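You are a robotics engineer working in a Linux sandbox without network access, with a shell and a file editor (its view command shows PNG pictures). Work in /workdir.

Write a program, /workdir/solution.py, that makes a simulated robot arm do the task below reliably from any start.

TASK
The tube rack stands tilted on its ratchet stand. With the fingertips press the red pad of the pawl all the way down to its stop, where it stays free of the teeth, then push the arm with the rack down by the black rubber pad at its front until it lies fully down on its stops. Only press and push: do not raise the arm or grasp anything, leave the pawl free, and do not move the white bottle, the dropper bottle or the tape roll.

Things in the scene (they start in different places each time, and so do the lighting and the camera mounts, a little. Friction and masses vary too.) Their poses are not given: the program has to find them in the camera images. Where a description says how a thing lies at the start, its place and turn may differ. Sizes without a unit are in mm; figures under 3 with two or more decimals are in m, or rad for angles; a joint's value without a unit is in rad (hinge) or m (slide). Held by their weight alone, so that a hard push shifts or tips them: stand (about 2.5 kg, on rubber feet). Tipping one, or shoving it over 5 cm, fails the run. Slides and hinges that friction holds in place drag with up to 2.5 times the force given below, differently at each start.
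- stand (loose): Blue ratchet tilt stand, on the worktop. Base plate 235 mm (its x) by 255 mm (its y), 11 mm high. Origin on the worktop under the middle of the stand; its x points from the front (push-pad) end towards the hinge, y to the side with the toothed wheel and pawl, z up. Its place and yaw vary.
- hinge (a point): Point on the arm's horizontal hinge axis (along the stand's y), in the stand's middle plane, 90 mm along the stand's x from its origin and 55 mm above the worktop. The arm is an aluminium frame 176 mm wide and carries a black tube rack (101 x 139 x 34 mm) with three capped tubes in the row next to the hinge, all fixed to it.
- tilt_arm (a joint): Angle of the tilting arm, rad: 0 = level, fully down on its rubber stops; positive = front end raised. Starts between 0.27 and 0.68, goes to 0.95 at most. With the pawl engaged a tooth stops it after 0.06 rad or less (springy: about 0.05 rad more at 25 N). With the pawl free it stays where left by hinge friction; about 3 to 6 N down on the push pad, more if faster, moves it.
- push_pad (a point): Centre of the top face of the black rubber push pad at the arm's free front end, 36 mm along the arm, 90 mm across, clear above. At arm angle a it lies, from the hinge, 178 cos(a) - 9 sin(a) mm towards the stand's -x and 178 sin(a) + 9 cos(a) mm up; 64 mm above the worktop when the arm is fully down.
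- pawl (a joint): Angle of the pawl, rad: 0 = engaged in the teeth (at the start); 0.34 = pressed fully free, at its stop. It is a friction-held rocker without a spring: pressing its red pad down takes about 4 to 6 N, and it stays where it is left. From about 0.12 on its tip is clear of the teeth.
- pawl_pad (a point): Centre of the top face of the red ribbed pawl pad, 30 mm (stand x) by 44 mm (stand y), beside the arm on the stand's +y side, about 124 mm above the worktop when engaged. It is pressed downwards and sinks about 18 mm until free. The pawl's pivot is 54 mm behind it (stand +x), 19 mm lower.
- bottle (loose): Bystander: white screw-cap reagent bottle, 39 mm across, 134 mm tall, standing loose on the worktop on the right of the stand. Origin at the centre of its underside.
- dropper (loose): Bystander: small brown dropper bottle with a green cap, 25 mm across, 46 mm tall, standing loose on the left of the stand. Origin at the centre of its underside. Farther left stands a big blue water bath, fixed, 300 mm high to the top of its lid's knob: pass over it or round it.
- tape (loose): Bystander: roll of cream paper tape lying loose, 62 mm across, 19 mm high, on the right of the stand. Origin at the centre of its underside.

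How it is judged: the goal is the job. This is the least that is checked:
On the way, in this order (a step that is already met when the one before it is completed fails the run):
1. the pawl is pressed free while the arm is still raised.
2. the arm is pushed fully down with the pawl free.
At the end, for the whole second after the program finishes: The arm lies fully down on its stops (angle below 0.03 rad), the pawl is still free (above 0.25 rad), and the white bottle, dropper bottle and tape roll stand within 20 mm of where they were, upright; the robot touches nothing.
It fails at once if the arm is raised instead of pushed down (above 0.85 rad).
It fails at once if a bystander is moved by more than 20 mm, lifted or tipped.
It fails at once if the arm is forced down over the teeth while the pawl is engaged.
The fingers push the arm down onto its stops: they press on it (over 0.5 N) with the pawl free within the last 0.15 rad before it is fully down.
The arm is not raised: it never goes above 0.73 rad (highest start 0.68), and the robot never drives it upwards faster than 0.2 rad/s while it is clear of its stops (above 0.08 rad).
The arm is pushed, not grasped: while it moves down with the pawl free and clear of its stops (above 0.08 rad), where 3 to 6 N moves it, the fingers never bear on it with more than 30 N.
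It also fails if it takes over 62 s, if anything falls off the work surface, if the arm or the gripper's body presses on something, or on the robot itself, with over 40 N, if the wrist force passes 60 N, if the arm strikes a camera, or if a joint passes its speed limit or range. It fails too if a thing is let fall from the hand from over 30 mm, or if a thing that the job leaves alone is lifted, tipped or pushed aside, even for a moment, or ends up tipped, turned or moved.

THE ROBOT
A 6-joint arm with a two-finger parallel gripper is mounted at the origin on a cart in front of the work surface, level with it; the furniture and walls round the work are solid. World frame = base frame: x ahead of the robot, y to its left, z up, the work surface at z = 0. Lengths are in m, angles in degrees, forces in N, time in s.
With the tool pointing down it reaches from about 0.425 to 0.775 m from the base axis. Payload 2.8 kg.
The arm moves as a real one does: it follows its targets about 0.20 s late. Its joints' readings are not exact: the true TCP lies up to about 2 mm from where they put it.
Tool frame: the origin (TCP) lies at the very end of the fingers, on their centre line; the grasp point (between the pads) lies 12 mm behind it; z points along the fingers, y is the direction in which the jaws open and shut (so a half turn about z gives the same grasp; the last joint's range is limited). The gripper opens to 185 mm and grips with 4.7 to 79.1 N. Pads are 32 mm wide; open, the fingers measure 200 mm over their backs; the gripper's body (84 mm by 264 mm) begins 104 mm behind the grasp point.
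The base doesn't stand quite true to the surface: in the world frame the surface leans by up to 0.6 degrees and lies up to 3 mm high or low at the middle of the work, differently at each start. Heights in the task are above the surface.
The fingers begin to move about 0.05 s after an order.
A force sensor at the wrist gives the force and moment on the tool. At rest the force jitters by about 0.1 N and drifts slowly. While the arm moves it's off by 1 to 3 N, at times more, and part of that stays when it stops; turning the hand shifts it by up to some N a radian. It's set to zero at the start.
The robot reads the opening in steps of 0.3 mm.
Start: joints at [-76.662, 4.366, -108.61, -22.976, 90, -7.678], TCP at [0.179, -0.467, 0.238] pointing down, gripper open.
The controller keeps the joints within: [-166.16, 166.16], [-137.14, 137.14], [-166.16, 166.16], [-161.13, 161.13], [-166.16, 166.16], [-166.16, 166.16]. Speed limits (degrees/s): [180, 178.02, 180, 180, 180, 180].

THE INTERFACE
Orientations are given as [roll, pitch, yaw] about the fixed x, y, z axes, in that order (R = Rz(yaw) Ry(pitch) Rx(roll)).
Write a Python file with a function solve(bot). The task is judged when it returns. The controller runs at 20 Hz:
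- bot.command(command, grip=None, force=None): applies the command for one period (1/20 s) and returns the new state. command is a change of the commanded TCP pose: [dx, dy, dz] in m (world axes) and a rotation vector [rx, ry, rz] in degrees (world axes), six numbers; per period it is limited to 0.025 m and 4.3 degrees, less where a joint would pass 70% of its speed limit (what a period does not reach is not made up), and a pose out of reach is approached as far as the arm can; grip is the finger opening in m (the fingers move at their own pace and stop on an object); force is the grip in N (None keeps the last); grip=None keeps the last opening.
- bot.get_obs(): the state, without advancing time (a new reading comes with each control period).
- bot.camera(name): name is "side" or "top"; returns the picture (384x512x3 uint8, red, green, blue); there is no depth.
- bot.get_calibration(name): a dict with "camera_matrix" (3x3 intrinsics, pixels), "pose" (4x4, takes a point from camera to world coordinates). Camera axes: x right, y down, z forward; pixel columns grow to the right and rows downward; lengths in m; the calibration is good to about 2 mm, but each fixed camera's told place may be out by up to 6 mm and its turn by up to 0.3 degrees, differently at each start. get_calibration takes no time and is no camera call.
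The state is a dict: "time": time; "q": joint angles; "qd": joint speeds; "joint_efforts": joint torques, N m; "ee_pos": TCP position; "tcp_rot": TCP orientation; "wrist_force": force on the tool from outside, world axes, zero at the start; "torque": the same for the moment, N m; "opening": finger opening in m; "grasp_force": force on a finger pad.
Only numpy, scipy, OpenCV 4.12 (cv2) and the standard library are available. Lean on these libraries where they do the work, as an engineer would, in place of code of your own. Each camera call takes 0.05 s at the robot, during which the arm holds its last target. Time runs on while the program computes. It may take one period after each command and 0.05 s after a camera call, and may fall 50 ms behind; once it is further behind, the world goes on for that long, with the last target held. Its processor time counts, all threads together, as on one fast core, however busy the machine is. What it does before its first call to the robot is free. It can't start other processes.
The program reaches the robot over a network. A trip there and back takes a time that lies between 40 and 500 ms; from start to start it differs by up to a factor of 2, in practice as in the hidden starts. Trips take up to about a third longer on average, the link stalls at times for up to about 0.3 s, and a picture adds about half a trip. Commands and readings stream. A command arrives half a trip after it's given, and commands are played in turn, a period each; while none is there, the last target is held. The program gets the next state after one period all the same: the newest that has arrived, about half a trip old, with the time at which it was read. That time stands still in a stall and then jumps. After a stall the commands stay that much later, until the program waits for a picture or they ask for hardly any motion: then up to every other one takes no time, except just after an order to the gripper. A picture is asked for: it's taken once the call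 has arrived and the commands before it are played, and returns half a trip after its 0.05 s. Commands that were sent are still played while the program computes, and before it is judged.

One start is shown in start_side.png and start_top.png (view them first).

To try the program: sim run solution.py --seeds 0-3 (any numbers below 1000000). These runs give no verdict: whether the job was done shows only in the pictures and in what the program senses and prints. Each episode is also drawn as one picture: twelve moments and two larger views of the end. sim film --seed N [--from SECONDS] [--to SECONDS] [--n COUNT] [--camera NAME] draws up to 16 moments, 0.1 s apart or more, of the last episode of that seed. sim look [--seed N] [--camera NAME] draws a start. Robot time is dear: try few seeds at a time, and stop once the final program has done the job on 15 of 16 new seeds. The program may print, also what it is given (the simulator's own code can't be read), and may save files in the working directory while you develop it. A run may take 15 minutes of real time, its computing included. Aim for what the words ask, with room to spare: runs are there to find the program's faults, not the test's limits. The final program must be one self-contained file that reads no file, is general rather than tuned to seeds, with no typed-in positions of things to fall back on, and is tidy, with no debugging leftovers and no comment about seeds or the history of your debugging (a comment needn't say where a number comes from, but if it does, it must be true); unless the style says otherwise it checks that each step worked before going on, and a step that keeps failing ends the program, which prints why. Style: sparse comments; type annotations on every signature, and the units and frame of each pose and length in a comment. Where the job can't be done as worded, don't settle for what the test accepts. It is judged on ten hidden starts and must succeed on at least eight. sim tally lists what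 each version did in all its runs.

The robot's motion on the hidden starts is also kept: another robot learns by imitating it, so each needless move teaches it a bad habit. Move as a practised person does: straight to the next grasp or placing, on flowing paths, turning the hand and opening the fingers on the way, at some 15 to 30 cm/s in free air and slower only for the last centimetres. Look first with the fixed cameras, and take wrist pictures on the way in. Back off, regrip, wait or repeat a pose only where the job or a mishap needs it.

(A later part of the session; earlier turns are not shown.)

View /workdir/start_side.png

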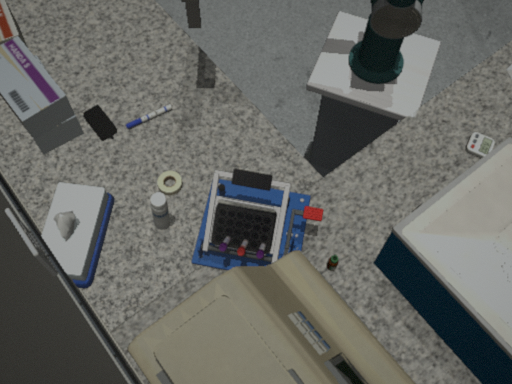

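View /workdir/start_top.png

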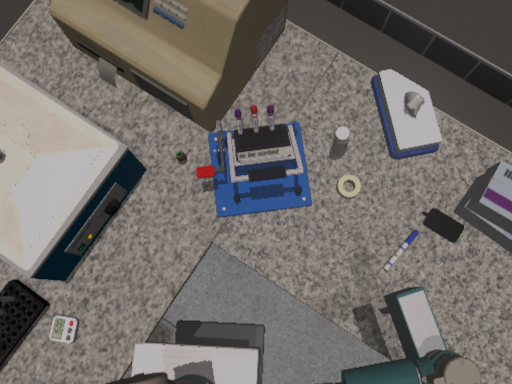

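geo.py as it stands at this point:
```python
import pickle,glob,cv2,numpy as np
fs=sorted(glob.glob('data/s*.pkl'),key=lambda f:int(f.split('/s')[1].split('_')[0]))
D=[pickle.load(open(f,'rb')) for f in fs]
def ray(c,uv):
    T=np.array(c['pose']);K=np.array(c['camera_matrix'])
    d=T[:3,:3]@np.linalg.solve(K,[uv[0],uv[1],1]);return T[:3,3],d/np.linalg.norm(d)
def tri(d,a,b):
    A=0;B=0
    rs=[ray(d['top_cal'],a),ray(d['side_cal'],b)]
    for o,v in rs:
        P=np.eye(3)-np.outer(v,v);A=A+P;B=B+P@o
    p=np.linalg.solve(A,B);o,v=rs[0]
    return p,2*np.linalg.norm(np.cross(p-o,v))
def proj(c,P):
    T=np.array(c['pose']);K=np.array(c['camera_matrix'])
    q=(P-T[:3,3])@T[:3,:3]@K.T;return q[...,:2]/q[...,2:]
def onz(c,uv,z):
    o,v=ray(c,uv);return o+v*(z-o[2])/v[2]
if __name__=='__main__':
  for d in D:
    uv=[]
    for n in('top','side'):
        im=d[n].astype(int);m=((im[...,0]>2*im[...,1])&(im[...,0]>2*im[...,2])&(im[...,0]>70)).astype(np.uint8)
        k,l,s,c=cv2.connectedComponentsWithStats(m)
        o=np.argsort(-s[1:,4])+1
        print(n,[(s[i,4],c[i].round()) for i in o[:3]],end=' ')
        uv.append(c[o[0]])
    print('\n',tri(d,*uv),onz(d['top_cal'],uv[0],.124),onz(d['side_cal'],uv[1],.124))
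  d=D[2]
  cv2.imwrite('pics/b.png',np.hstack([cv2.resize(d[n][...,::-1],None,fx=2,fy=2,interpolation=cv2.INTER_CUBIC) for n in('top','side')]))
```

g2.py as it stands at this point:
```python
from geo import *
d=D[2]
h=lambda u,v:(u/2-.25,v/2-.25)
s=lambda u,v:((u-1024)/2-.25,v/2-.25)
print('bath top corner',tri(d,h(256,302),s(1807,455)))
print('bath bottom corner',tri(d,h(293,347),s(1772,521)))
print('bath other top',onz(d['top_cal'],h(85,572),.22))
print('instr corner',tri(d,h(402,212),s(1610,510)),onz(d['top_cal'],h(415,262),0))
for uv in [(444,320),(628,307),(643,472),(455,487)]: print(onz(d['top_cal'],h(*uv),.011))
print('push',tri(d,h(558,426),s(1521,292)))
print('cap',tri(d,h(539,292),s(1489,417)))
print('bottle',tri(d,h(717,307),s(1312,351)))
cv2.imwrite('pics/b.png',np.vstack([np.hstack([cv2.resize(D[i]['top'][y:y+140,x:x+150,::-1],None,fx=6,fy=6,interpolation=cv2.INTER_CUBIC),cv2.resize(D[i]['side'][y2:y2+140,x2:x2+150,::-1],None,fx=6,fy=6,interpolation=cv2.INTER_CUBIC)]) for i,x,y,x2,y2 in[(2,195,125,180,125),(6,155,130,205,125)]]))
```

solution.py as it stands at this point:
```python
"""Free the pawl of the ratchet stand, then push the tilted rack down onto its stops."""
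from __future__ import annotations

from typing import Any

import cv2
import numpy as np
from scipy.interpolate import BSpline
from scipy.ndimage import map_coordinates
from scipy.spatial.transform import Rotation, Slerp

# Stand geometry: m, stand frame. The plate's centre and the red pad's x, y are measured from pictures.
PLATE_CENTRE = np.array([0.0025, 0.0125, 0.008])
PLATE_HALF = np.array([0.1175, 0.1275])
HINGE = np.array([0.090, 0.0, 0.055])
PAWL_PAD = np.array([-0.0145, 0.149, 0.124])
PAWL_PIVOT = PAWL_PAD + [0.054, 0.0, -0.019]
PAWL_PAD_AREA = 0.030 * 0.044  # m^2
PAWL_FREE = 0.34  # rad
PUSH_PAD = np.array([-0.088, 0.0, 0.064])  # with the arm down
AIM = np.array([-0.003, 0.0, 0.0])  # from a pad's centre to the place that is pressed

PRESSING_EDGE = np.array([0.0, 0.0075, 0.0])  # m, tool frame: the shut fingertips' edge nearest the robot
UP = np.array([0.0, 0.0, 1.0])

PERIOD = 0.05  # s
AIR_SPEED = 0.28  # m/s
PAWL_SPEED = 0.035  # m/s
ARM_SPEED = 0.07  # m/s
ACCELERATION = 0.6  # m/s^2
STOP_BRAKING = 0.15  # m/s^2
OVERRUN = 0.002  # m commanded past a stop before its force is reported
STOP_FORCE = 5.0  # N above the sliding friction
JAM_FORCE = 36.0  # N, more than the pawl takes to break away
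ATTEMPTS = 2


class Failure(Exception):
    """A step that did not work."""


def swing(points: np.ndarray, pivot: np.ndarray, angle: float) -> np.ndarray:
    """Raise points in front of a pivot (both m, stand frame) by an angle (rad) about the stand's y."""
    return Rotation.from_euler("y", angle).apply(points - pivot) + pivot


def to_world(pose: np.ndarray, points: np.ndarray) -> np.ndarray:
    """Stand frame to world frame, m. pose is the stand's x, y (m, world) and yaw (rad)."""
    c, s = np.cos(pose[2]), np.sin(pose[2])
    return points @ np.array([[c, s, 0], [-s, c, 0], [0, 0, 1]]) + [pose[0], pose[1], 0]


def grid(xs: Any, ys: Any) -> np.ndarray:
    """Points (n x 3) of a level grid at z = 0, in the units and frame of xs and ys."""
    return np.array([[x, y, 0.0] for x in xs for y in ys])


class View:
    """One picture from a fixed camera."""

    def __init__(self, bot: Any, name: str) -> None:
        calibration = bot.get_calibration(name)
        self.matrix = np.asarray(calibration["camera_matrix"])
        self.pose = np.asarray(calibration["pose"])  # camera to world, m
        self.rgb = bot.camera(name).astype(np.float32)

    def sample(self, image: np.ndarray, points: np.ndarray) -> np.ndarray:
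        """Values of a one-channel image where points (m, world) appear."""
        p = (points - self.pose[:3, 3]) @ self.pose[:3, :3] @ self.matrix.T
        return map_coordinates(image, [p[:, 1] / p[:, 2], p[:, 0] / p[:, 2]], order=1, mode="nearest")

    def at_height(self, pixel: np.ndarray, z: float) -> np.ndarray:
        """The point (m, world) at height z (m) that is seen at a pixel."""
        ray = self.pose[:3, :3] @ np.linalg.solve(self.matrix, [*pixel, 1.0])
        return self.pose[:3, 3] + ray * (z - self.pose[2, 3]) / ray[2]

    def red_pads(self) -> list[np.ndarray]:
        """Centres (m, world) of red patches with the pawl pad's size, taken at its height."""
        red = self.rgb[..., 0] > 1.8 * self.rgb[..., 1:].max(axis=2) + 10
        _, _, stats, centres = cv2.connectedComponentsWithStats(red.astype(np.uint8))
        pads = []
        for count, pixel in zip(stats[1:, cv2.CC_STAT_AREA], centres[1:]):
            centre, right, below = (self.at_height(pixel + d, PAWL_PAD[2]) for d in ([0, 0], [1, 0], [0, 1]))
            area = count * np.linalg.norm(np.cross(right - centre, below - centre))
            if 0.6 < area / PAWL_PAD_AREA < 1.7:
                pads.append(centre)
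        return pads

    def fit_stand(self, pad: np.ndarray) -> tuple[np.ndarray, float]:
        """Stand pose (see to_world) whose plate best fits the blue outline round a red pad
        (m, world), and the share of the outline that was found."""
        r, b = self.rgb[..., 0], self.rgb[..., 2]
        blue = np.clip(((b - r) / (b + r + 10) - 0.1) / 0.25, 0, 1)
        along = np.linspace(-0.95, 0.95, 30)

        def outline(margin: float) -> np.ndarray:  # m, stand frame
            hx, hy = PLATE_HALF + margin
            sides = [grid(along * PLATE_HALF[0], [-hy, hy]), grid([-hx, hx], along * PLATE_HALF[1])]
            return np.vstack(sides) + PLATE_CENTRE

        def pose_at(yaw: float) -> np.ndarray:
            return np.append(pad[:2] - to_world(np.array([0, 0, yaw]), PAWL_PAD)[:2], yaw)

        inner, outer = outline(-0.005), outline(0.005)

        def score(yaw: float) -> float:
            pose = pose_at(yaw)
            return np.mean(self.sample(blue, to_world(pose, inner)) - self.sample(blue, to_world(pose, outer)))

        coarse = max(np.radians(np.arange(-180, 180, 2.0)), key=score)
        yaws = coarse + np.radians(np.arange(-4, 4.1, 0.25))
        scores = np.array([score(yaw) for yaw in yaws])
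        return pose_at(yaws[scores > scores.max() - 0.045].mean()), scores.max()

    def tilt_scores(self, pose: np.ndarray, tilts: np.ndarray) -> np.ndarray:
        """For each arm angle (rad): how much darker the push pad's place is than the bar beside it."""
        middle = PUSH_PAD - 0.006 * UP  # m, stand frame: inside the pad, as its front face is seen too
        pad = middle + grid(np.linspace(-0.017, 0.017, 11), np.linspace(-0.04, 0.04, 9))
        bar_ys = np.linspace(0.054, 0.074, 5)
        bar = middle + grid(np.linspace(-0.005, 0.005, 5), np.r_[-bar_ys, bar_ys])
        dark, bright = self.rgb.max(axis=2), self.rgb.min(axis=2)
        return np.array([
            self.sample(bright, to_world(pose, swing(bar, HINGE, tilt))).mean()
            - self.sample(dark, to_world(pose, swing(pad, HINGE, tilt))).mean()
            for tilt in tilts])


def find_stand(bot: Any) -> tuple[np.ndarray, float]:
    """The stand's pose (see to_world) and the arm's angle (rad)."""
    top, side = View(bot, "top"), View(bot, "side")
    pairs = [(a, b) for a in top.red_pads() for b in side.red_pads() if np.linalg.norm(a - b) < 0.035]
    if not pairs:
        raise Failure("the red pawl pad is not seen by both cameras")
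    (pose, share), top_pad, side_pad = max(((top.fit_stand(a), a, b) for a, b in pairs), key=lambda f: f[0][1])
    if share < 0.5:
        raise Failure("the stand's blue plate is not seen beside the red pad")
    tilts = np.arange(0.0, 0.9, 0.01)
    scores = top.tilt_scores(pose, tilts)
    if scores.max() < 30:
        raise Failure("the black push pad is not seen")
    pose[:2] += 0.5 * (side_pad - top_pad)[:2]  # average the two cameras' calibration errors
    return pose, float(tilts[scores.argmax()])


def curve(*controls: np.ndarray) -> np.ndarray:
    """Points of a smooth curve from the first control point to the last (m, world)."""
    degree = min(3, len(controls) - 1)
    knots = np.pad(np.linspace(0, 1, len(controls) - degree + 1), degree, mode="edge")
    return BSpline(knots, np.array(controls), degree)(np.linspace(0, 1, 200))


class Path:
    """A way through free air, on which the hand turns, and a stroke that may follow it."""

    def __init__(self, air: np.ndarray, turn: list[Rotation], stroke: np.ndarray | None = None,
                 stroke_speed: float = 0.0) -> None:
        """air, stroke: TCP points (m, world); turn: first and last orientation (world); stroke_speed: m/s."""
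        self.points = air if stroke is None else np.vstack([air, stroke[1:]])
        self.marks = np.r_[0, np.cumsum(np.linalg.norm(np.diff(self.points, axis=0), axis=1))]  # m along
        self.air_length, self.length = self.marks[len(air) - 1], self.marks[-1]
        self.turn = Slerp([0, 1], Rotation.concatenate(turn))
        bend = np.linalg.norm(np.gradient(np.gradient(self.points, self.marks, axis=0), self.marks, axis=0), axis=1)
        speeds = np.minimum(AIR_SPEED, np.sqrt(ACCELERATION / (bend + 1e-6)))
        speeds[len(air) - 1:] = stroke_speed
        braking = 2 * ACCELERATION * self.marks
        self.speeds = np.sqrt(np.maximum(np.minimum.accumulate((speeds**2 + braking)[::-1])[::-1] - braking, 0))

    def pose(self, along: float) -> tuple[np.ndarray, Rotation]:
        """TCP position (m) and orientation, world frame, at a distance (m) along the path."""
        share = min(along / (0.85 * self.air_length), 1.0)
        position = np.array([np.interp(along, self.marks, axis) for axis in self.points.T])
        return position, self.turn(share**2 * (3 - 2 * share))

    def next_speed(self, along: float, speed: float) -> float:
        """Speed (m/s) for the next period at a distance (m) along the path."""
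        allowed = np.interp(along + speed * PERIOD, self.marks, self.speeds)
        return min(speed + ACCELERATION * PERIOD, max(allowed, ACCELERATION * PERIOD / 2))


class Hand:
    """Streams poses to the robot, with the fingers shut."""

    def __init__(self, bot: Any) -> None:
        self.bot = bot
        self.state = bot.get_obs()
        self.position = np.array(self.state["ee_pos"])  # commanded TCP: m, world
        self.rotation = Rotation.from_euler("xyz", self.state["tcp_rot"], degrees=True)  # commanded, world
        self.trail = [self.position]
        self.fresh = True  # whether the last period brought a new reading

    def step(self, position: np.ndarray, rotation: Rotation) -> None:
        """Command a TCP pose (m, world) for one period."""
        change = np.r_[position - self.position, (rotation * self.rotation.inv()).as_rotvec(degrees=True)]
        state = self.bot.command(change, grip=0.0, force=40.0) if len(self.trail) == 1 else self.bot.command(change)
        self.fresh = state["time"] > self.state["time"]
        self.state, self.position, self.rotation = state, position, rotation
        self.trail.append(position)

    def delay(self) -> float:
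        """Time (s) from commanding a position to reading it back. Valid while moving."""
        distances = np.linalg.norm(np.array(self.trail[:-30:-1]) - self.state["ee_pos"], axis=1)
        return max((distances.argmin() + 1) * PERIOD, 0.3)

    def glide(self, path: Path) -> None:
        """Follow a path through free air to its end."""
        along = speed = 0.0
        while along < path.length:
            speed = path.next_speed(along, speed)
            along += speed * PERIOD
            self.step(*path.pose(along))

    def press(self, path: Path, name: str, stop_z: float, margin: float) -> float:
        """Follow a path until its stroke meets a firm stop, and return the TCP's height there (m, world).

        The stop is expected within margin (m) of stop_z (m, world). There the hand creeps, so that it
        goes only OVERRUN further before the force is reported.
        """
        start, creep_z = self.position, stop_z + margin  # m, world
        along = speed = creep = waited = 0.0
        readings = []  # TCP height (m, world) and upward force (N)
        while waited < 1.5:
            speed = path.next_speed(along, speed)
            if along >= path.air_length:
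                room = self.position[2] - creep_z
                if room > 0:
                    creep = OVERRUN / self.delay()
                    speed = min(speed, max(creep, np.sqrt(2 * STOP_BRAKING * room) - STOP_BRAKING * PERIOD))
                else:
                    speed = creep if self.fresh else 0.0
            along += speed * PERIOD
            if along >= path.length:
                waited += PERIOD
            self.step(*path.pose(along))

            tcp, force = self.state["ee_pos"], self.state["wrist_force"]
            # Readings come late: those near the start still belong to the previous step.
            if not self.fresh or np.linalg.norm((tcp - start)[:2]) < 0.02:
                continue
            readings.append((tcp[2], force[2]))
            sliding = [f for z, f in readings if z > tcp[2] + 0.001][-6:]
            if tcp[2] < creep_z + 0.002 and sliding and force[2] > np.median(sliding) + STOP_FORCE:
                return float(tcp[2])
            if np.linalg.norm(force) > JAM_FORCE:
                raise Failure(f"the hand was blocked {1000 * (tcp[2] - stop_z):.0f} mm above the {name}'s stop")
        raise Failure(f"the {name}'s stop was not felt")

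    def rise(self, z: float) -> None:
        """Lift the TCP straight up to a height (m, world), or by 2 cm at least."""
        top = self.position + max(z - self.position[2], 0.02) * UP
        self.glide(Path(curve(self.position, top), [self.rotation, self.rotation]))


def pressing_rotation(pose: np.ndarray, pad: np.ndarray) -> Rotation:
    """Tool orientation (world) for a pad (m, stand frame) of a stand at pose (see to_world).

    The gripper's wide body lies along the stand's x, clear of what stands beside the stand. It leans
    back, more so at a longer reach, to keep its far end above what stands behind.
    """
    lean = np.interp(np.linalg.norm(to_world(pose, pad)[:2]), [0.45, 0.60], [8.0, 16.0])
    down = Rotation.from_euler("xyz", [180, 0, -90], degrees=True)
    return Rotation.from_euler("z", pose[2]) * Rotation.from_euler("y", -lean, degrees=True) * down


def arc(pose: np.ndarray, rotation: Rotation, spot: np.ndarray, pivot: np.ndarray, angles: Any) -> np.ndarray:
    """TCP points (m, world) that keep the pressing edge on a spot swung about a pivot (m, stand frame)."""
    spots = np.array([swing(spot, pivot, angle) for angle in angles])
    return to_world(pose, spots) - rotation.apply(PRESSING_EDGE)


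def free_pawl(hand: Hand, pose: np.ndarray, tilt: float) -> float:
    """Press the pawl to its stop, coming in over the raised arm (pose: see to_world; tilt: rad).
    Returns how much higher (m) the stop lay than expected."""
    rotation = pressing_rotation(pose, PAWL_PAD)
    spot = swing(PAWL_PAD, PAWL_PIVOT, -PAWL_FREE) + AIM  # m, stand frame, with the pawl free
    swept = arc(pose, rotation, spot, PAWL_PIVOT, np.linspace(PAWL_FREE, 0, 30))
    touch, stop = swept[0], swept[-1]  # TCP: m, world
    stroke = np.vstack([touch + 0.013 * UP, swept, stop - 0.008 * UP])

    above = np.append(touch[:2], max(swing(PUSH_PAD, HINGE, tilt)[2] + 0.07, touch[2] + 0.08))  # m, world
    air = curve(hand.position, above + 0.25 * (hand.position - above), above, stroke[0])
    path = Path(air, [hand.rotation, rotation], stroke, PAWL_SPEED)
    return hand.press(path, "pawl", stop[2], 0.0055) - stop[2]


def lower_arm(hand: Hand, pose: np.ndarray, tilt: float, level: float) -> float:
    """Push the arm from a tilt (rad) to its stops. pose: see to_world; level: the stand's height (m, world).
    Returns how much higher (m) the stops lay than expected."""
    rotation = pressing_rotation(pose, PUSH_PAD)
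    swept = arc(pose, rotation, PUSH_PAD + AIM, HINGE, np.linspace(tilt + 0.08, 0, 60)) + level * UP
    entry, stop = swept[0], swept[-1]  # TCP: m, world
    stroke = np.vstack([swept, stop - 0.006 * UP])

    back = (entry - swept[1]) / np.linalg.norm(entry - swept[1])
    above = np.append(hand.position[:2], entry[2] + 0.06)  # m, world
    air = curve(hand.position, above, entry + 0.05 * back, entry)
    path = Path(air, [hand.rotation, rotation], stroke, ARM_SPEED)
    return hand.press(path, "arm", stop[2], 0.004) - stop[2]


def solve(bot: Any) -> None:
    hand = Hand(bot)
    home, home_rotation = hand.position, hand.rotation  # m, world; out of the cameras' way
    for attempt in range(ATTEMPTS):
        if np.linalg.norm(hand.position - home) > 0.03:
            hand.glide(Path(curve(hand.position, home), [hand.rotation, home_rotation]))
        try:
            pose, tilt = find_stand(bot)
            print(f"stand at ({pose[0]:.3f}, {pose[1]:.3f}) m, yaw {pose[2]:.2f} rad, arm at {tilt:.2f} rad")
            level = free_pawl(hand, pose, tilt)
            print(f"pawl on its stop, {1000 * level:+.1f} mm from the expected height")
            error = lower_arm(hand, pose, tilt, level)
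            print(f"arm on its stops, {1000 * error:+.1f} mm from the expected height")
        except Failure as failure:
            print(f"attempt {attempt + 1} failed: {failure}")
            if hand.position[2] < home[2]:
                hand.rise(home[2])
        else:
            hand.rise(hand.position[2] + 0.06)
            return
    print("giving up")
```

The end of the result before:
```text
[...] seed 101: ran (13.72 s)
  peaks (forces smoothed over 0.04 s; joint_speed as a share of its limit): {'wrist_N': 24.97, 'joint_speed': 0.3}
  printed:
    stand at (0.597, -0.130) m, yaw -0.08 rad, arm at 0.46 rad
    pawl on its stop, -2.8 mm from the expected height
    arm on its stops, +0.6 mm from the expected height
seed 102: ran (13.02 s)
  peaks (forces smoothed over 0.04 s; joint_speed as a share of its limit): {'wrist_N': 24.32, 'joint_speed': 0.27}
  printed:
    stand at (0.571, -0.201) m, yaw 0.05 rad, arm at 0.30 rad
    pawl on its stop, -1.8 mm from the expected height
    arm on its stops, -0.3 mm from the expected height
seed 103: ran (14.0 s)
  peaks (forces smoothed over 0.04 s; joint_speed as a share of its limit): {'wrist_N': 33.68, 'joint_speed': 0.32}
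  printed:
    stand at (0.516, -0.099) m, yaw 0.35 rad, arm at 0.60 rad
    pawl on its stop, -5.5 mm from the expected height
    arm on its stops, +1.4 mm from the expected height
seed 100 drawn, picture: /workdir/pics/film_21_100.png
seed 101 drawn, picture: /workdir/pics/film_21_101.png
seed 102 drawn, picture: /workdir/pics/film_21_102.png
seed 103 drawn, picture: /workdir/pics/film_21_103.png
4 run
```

```bash
cd /workdir; sed -i 's/stop - 0.008 \* UP/stop - 0.011 * UP/; s/stop - 0.006 \* UP/stop - 0.007 * UP/' solution.py; python3 - <<'E'
import pickle,numpy as np,cv2,glob
from geo import *
from scipy.spatial.transform import Rotation as Ro
r=[]
for f in sorted(glob.glob('logs/*')):
    o0,log,pics=pickle.load(open(f,'rb'))
    p=log[-1][1]['ee_pos'];R=Ro.from_euler('xyz',log[-1][1]['tcp_rot'],degrees=True)
    t=[]
    for n,im,c in pics[-2:]:
        u=proj(c,p+R.apply([-.04,0,-.13])).astype(int)
        o=cv2.resize(im[u[1]-40:u[1]+40,u[0]-40:u[0]+40,::-1],None,fx=6,fy=6,interpolation=cv2.INTER_CUBIC)
        for x in(-.04,-.06,-.08):
          for z in(-.1,-.12,-.14,-.16):
            q=(proj(c,p+R.apply([x,0,z]))-u+40.5)*6
            cv2.circle(o,tuple(int(v) for v in q),2,(0,255,0) if z==-.1 else (0,0,255),-1)
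        t.append(o)
    r.append(np.vstack(t))
cv2.imwrite('pics/b.png',np.hstack(r))
E
```

View /workdir/pics/b.png

View /workdir/pics/film_21_103.png

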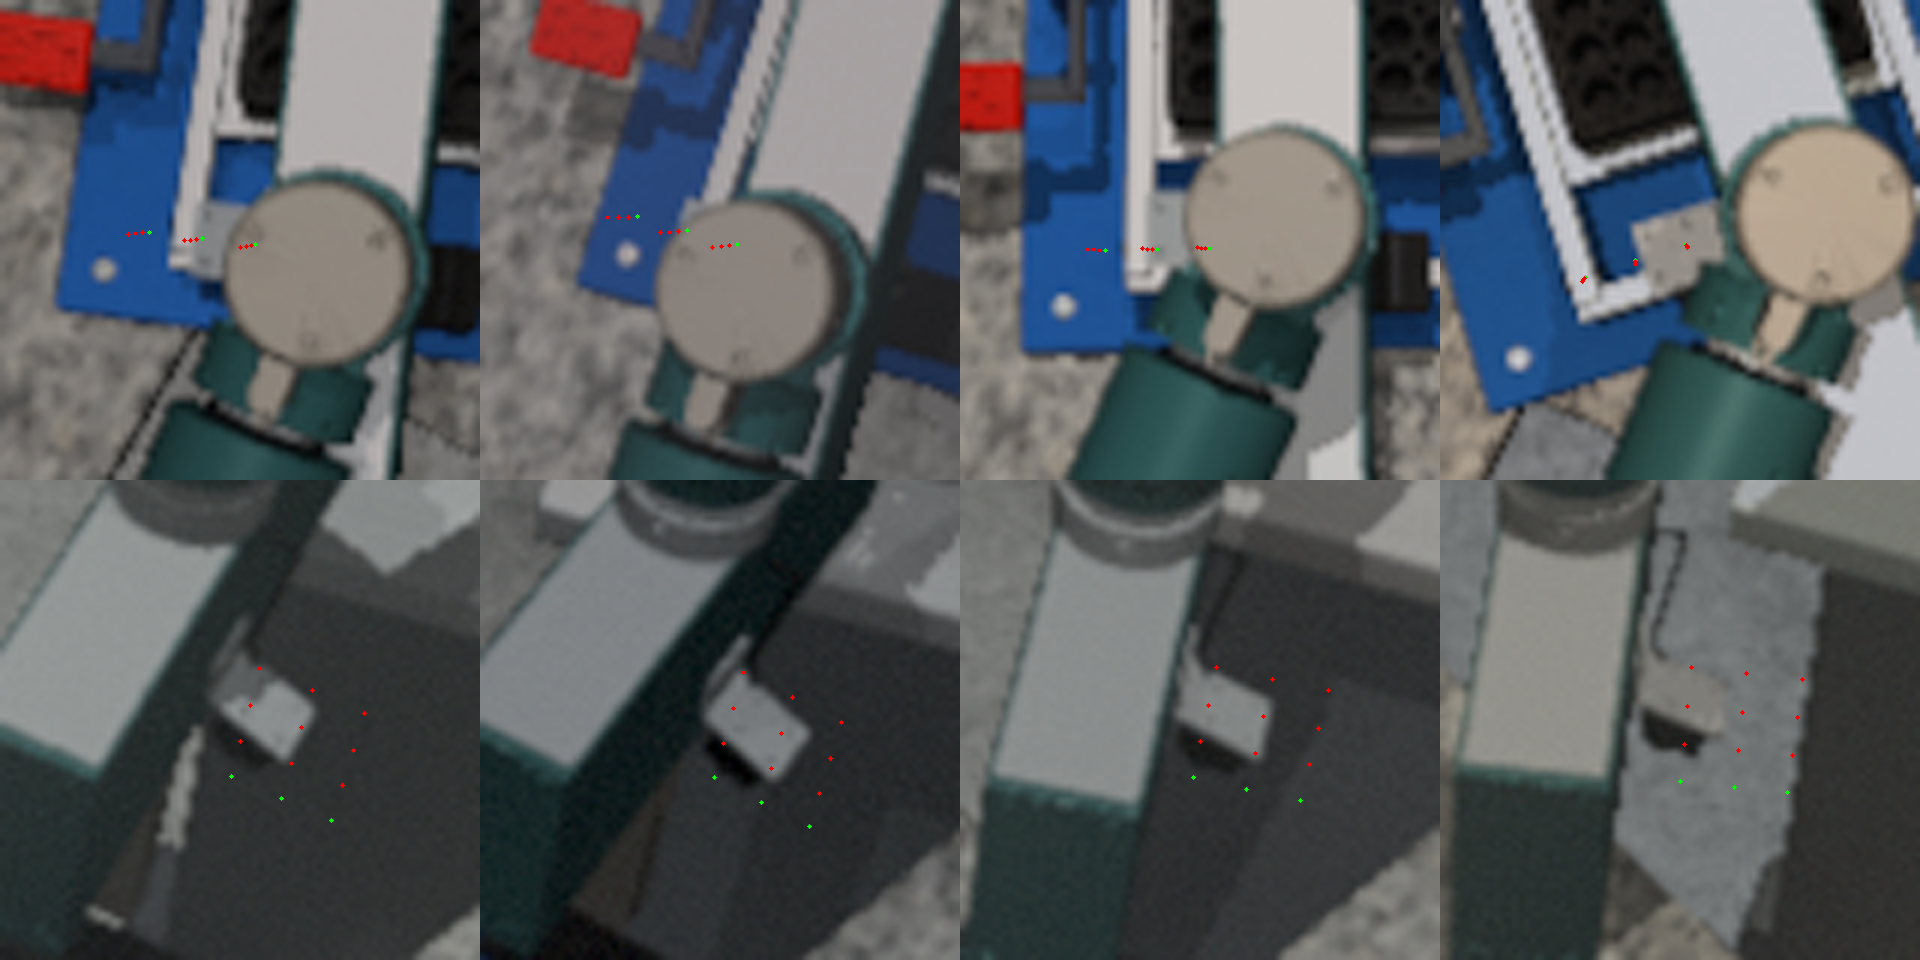

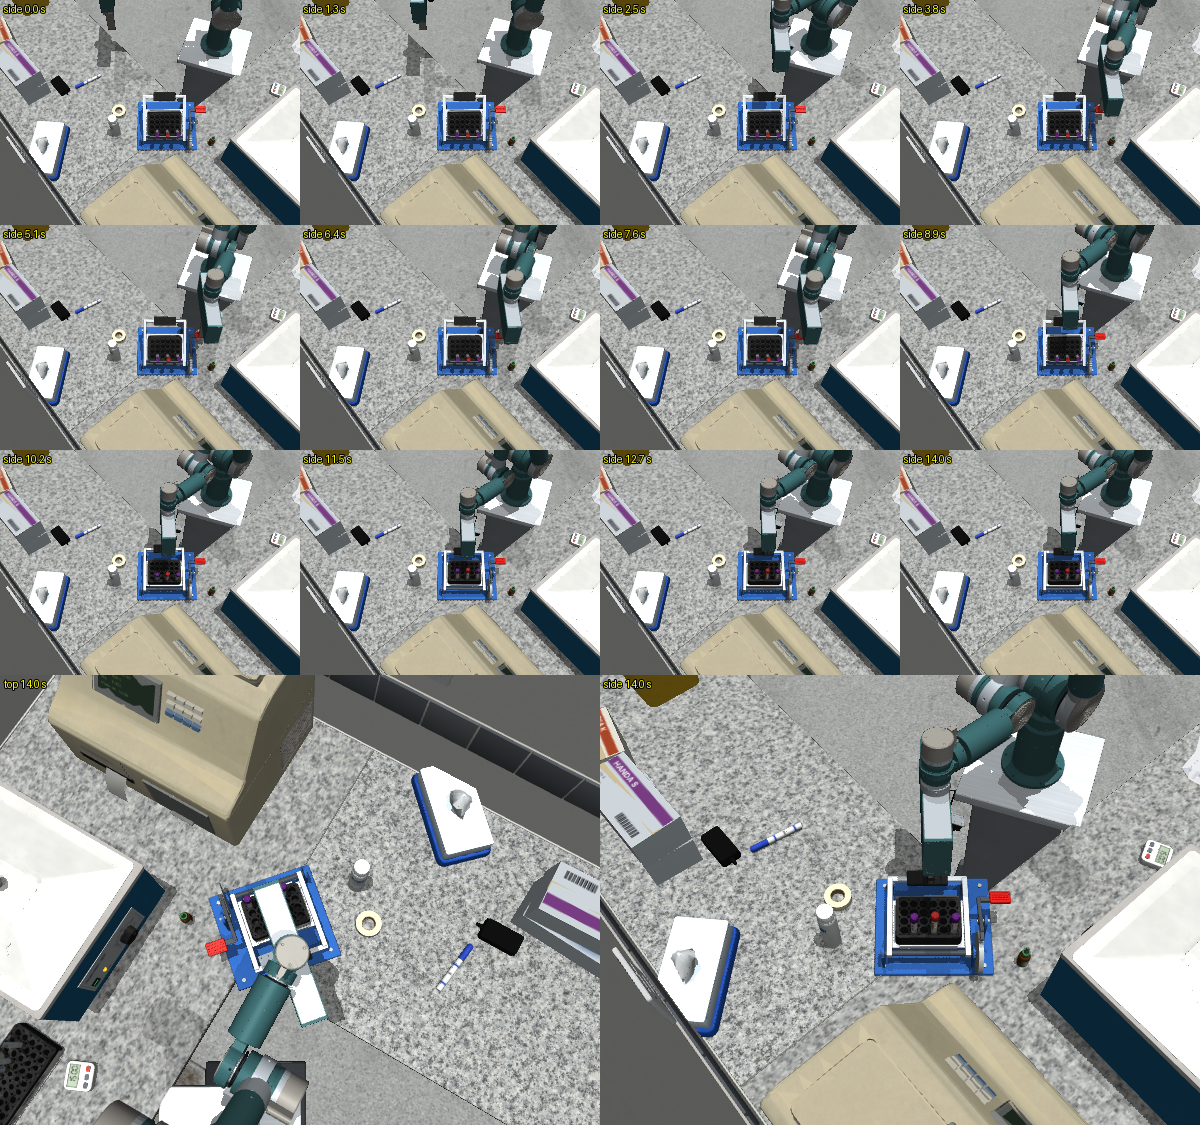

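```bash
cd /workdir; sim run solution.py --seeds 200-207 | grep -v printed | sed 's/(forces smoothed.*limit)//'
```

```text
seed 200: ran (13.39 s)
  peaks : {'wrist_N': 23.93, 'joint_speed': 0.32}
    stand at (0.596, -0.131) m, yaw -0.18 rad, arm at 0.48 rad
    pawl on its stop, +0.7 mm from the expected height
    arm on its stops, +0.6 mm from the expected height
seed 201: ran (13.45 s)
  peaks : {'wrist_N': 25.71, 'joint_speed': 0.26}
    stand at (0.603, -0.116) m, yaw 0.11 rad, arm at 0.32 rad
    pawl on its stop, -1.8 mm from the expected height
    arm on its stops, -0.5 mm from the expected height
seed 202: ran (12.7 s)
  peaks : {'wrist_N': 25.37, 'joint_speed': 0.28}
    stand at (0.590, -0.231) m, yaw -0.03 rad, arm at 0.28 rad
    pawl on its stop, -2.7 mm from the expected height
    arm on its stops, +0.7 mm from the expected height
seed 203: ran (13.08 s)
  peaks : {'wrist_N': 23.74, 'joint_speed': 0.3}
    stand at (0.578, -0.085) m, yaw -0.03 rad, arm at 0.43 rad
    pawl on its stop, +0.1 mm from the expected height
    arm on its stops, +1.6 mm from the expected height
seed 204: ran (11.66 s)
  peaks : {'wrist_N': 21.86, 'joint_speed': 0.33}
    stand at (0.566, -0.169) m, yaw -0.17 rad, arm at 0.30 rad
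    pawl on its stop, +1.7 mm from the expected height
    arm on its stops, +0.4 mm from the expected height
seed 205: ran (11.76 s)
  peaks : {'wrist_N': 27.11, 'joint_speed': 0.31}
    stand at (0.517, -0.099) m, yaw -0.02 rad, arm at 0.31 rad
    pawl on its stop, -0.3 mm from the expected height
    arm on its stops, +0.4 mm from the expected height
seed 206: ran (13.66 s)
  peaks : {'wrist_N': 23.84, 'joint_speed': 0.29}
    stand at (0.559, -0.189) m, yaw 0.05 rad, arm at 0.62 rad
    pawl on its stop, -3.9 mm from the expected height
    arm on its stops, +1.3 mm from the expected height
seed 207: ran (11.68 s)
  peaks : {'wrist_N': 25.0, 'joint_speed': 0.31}
    stand at (0.616, -0.120) m, yaw -0.16 rad, arm at 0.30 rad
    pawl on its stop, +0.8 mm from the expected height
    arm on its stops, +2.1 mm from the expected height
seed 200 drawn, picture: /workdir/pics/film_29_200.png
seed 201 drawn, picture: /workdir/pics/film_29_201.png
seed 202 drawn, picture: /workdir/pics/film_29_202.png
seed 203 drawn, picture: /workdir/pics/film_29_203.png
seed 204 drawn, picture: /workdir/pics/film_29_204.png
seed 205 drawn, picture: /workdir/pics/film_29_205.png
seed 206 drawn, picture: /workdir/pics/film_29_206.png
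seed 207 drawn, picture: /workdir/pics/film_29_207.png
8 run
```

```bash
cd /workdir; sim run solution.py --seeds 208-215 | grep -v -e printed -e drawn | sed 's/(forces smoothed.*limit)//'; python3 - <<'E'
import cv2,glob,numpy as np
t=[]
for s in range(200,216):
    im=cv2.imread(glob.glob('pics/film_*_%d.png'%s)[0])
    z=lambda a:cv2.resize(a,(240,200),interpolation=cv2.INTER_CUBIC)
    a=z(im[70:170,90:230]);b=z(im[450+70:450+170,990:1130]);c=z(im[675+140:675+340,600+180:600+460])
    cv2.putText(a,str(s),(3,18),0,.6,(0,255,255),2);t.append(np.hstack([a,c]))
cv2.imwrite('pics/b.png',np.vstack([np.hstack(t[i:i+4]) for i in range(0,16,4)]))
E
sim tally
```

View /workdir/pics/b.png

```text
seed 208: ran (13.56 s)
  peaks : {'wrist_N': 29.83, 'joint_speed': 0.27}
    stand at (0.621, -0.132) m, yaw 0.03 rad, arm at 0.64 rad
    pawl on its stop, +1.4 mm from the expected height
    arm on its stops, -0.2 mm from the expected height
seed 209: ran (11.72 s)
  peaks : {'wrist_N': 29.47, 'joint_speed': 0.42}
    stand at (0.485, -0.244) m, yaw -0.41 rad, arm at 0.33 rad
    pawl on its stop, +0.4 mm from the expected height
    arm on its stops, +2.5 mm from the expected height
seed 210: ran (14.14 s)
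  peaks : {'wrist_N': 28.33, 'joint_speed': 0.26}
    stand at (0.599, -0.134) m, yaw 0.08 rad, arm at 0.27 rad
    pawl on its stop, -2.8 mm from the expected height
    arm on its stops, +2.2 mm from the expected height
seed 211: ran (12.37 s)
  peaks : {'wrist_N': 24.15, 'joint_speed': 0.2}
    stand at (0.583, -0.236) m, yaw 0.29 rad, arm at 0.32 rad
    pawl on its stop, -2.2 mm from the expected height
    arm on its stops, +1.0 mm from the expected height
seed 212: ran (11.21 s)
  peaks : {'wrist_N': 26.87, 'joint_speed': 0.28}
    stand at (0.548, -0.227) m, yaw 0.03 rad, arm at 0.32 rad
    pawl on its stop, +1.8 mm from the expected height
    arm on its stops, +0.8 mm from the expected height
seed 213: ran (11.54 s)
  peaks : {'wrist_N': 27.83, 'joint_speed': 0.2}
    stand at (0.589, -0.150) m, yaw 0.44 rad, arm at 0.29 rad
    pawl on its stop, -1.2 mm from the expected height
    arm on its stops, +2.0 mm from the expected height
seed 214: ran (13.33 s)
  peaks : {'wrist_N': 26.77, 'joint_speed': 0.28}
    stand at (0.550, -0.103) m, yaw 0.09 rad, arm at 0.44 rad
    pawl on its stop, +1.2 mm from the expected height
    arm on its stops, -0.1 mm from the expected height
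seed 215: ran (12.7 s)
  peaks : {'wrist_N': 29.42, 'joint_speed': 0.24}
    stand at (0.595, -0.159) m, yaw 0.39 rad, arm at 0.49 rad
    pawl on its stop, -0.8 mm from the expected height
    arm on its stops, +1.2 mm from the expected height
8 run
version 1, probe.py: 8 runs, on seeds 0-7; peak wrist force 0 N, highest fall 0 mm, largest shift of a thing to be left alone 7 mm
version 2, exp.py: 1 runs, on seeds 0; peak wrist force 57 N, highest fall 0 mm, largest shift of a thing to be left alone 0 mm
version 3, dev.py: 3 runs, on seeds 4-6; peak wrist force 33 N, highest fall 0 mm, largest shift of a thing to be left alone 1 mm
version 4, dev.py: 4 runs, on seeds 6-9; peak wrist force 28 N, highest fall 0 mm, largest shift of a thing to be left alone 7 mm
version 5, exp.py: 1 runs, on seeds 7; peak wrist force 24 N, highest fall 0 mm, largest shift of a thing to be left alone 7 mm
version 6, solution.py: 4 runs, on seeds 100-103; peak wrist force 34 N, highest fall 0 mm, largest shift of a thing to be left alone 2 mm
version 7, solution.py as it stands: 16 runs, on seeds 200-215; peak wrist force 30 N, highest fall 0 mm, largest shift of a thing to be left alone 9 mm
```

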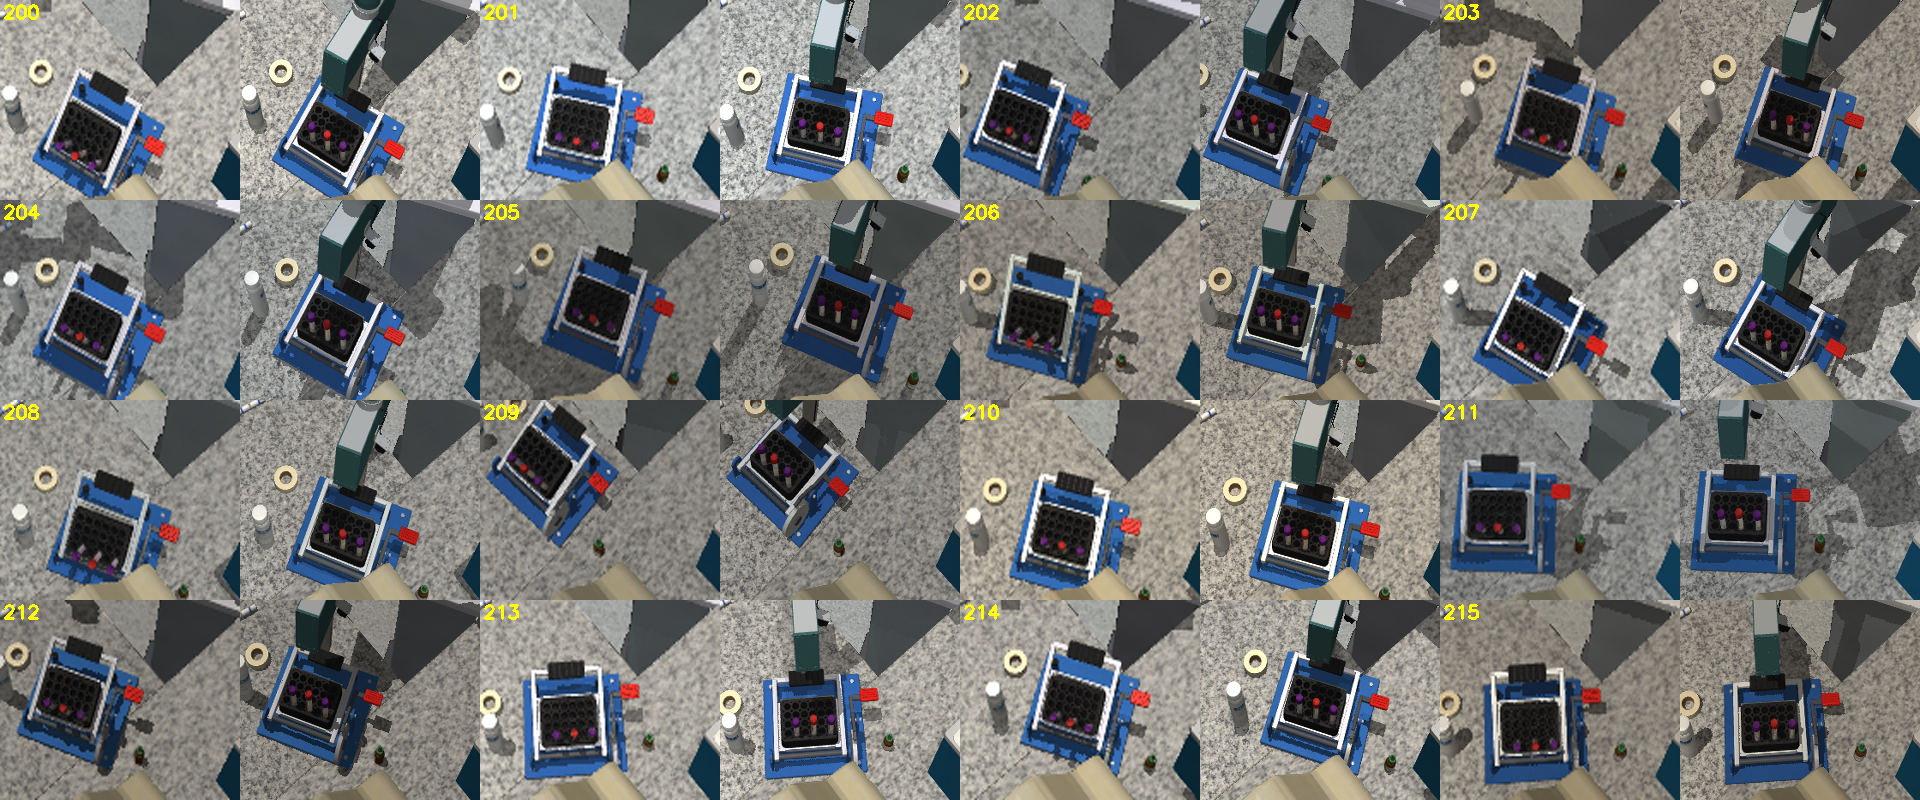

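```bash
cd /workdir; python3 - <<'E'
import cv2,glob,numpy as np
t=[]
for s in range(200,216):
    im=cv2.imread(glob.glob('pics/film_*_%d.png'%s)[0]).astype(int)
    fr=lambda k:im[225*(k//4)+55:225*(k//4)+185,300*(k%4)+65:300*(k%4)+235]
    z=lambda a:cv2.resize(np.clip(a,0,255).astype(np.uint8),(240,184),interpolation=cv2.INTER_CUBIC)
    a=z(fr(0)*.25+3*abs(fr(1)-fr(0)));b=z(fr(0)*.25+3*abs(fr(11)-fr(1)))
    cv2.putText(a,str(s),(3,18),0,.6,(0,255,255),2);t.append(np.hstack([a,b]))
cv2.imwrite('pics/b.png',np.vstack([np.hstack(t[i:i+4]) for i in range(0,16,4)]))
E
```

View /workdir/pics/b.png

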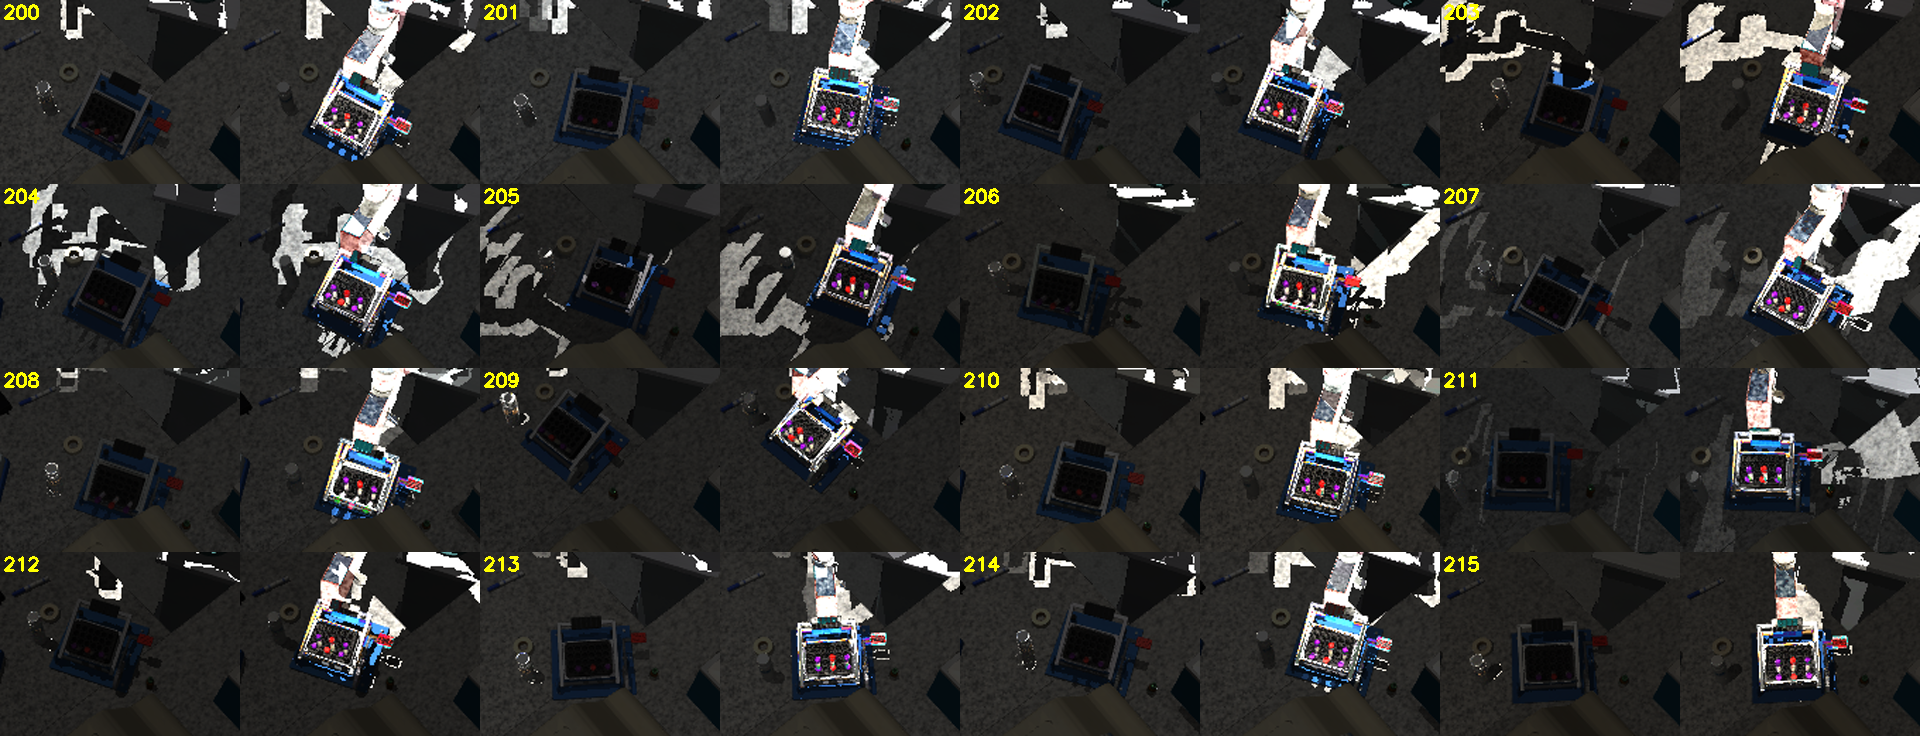

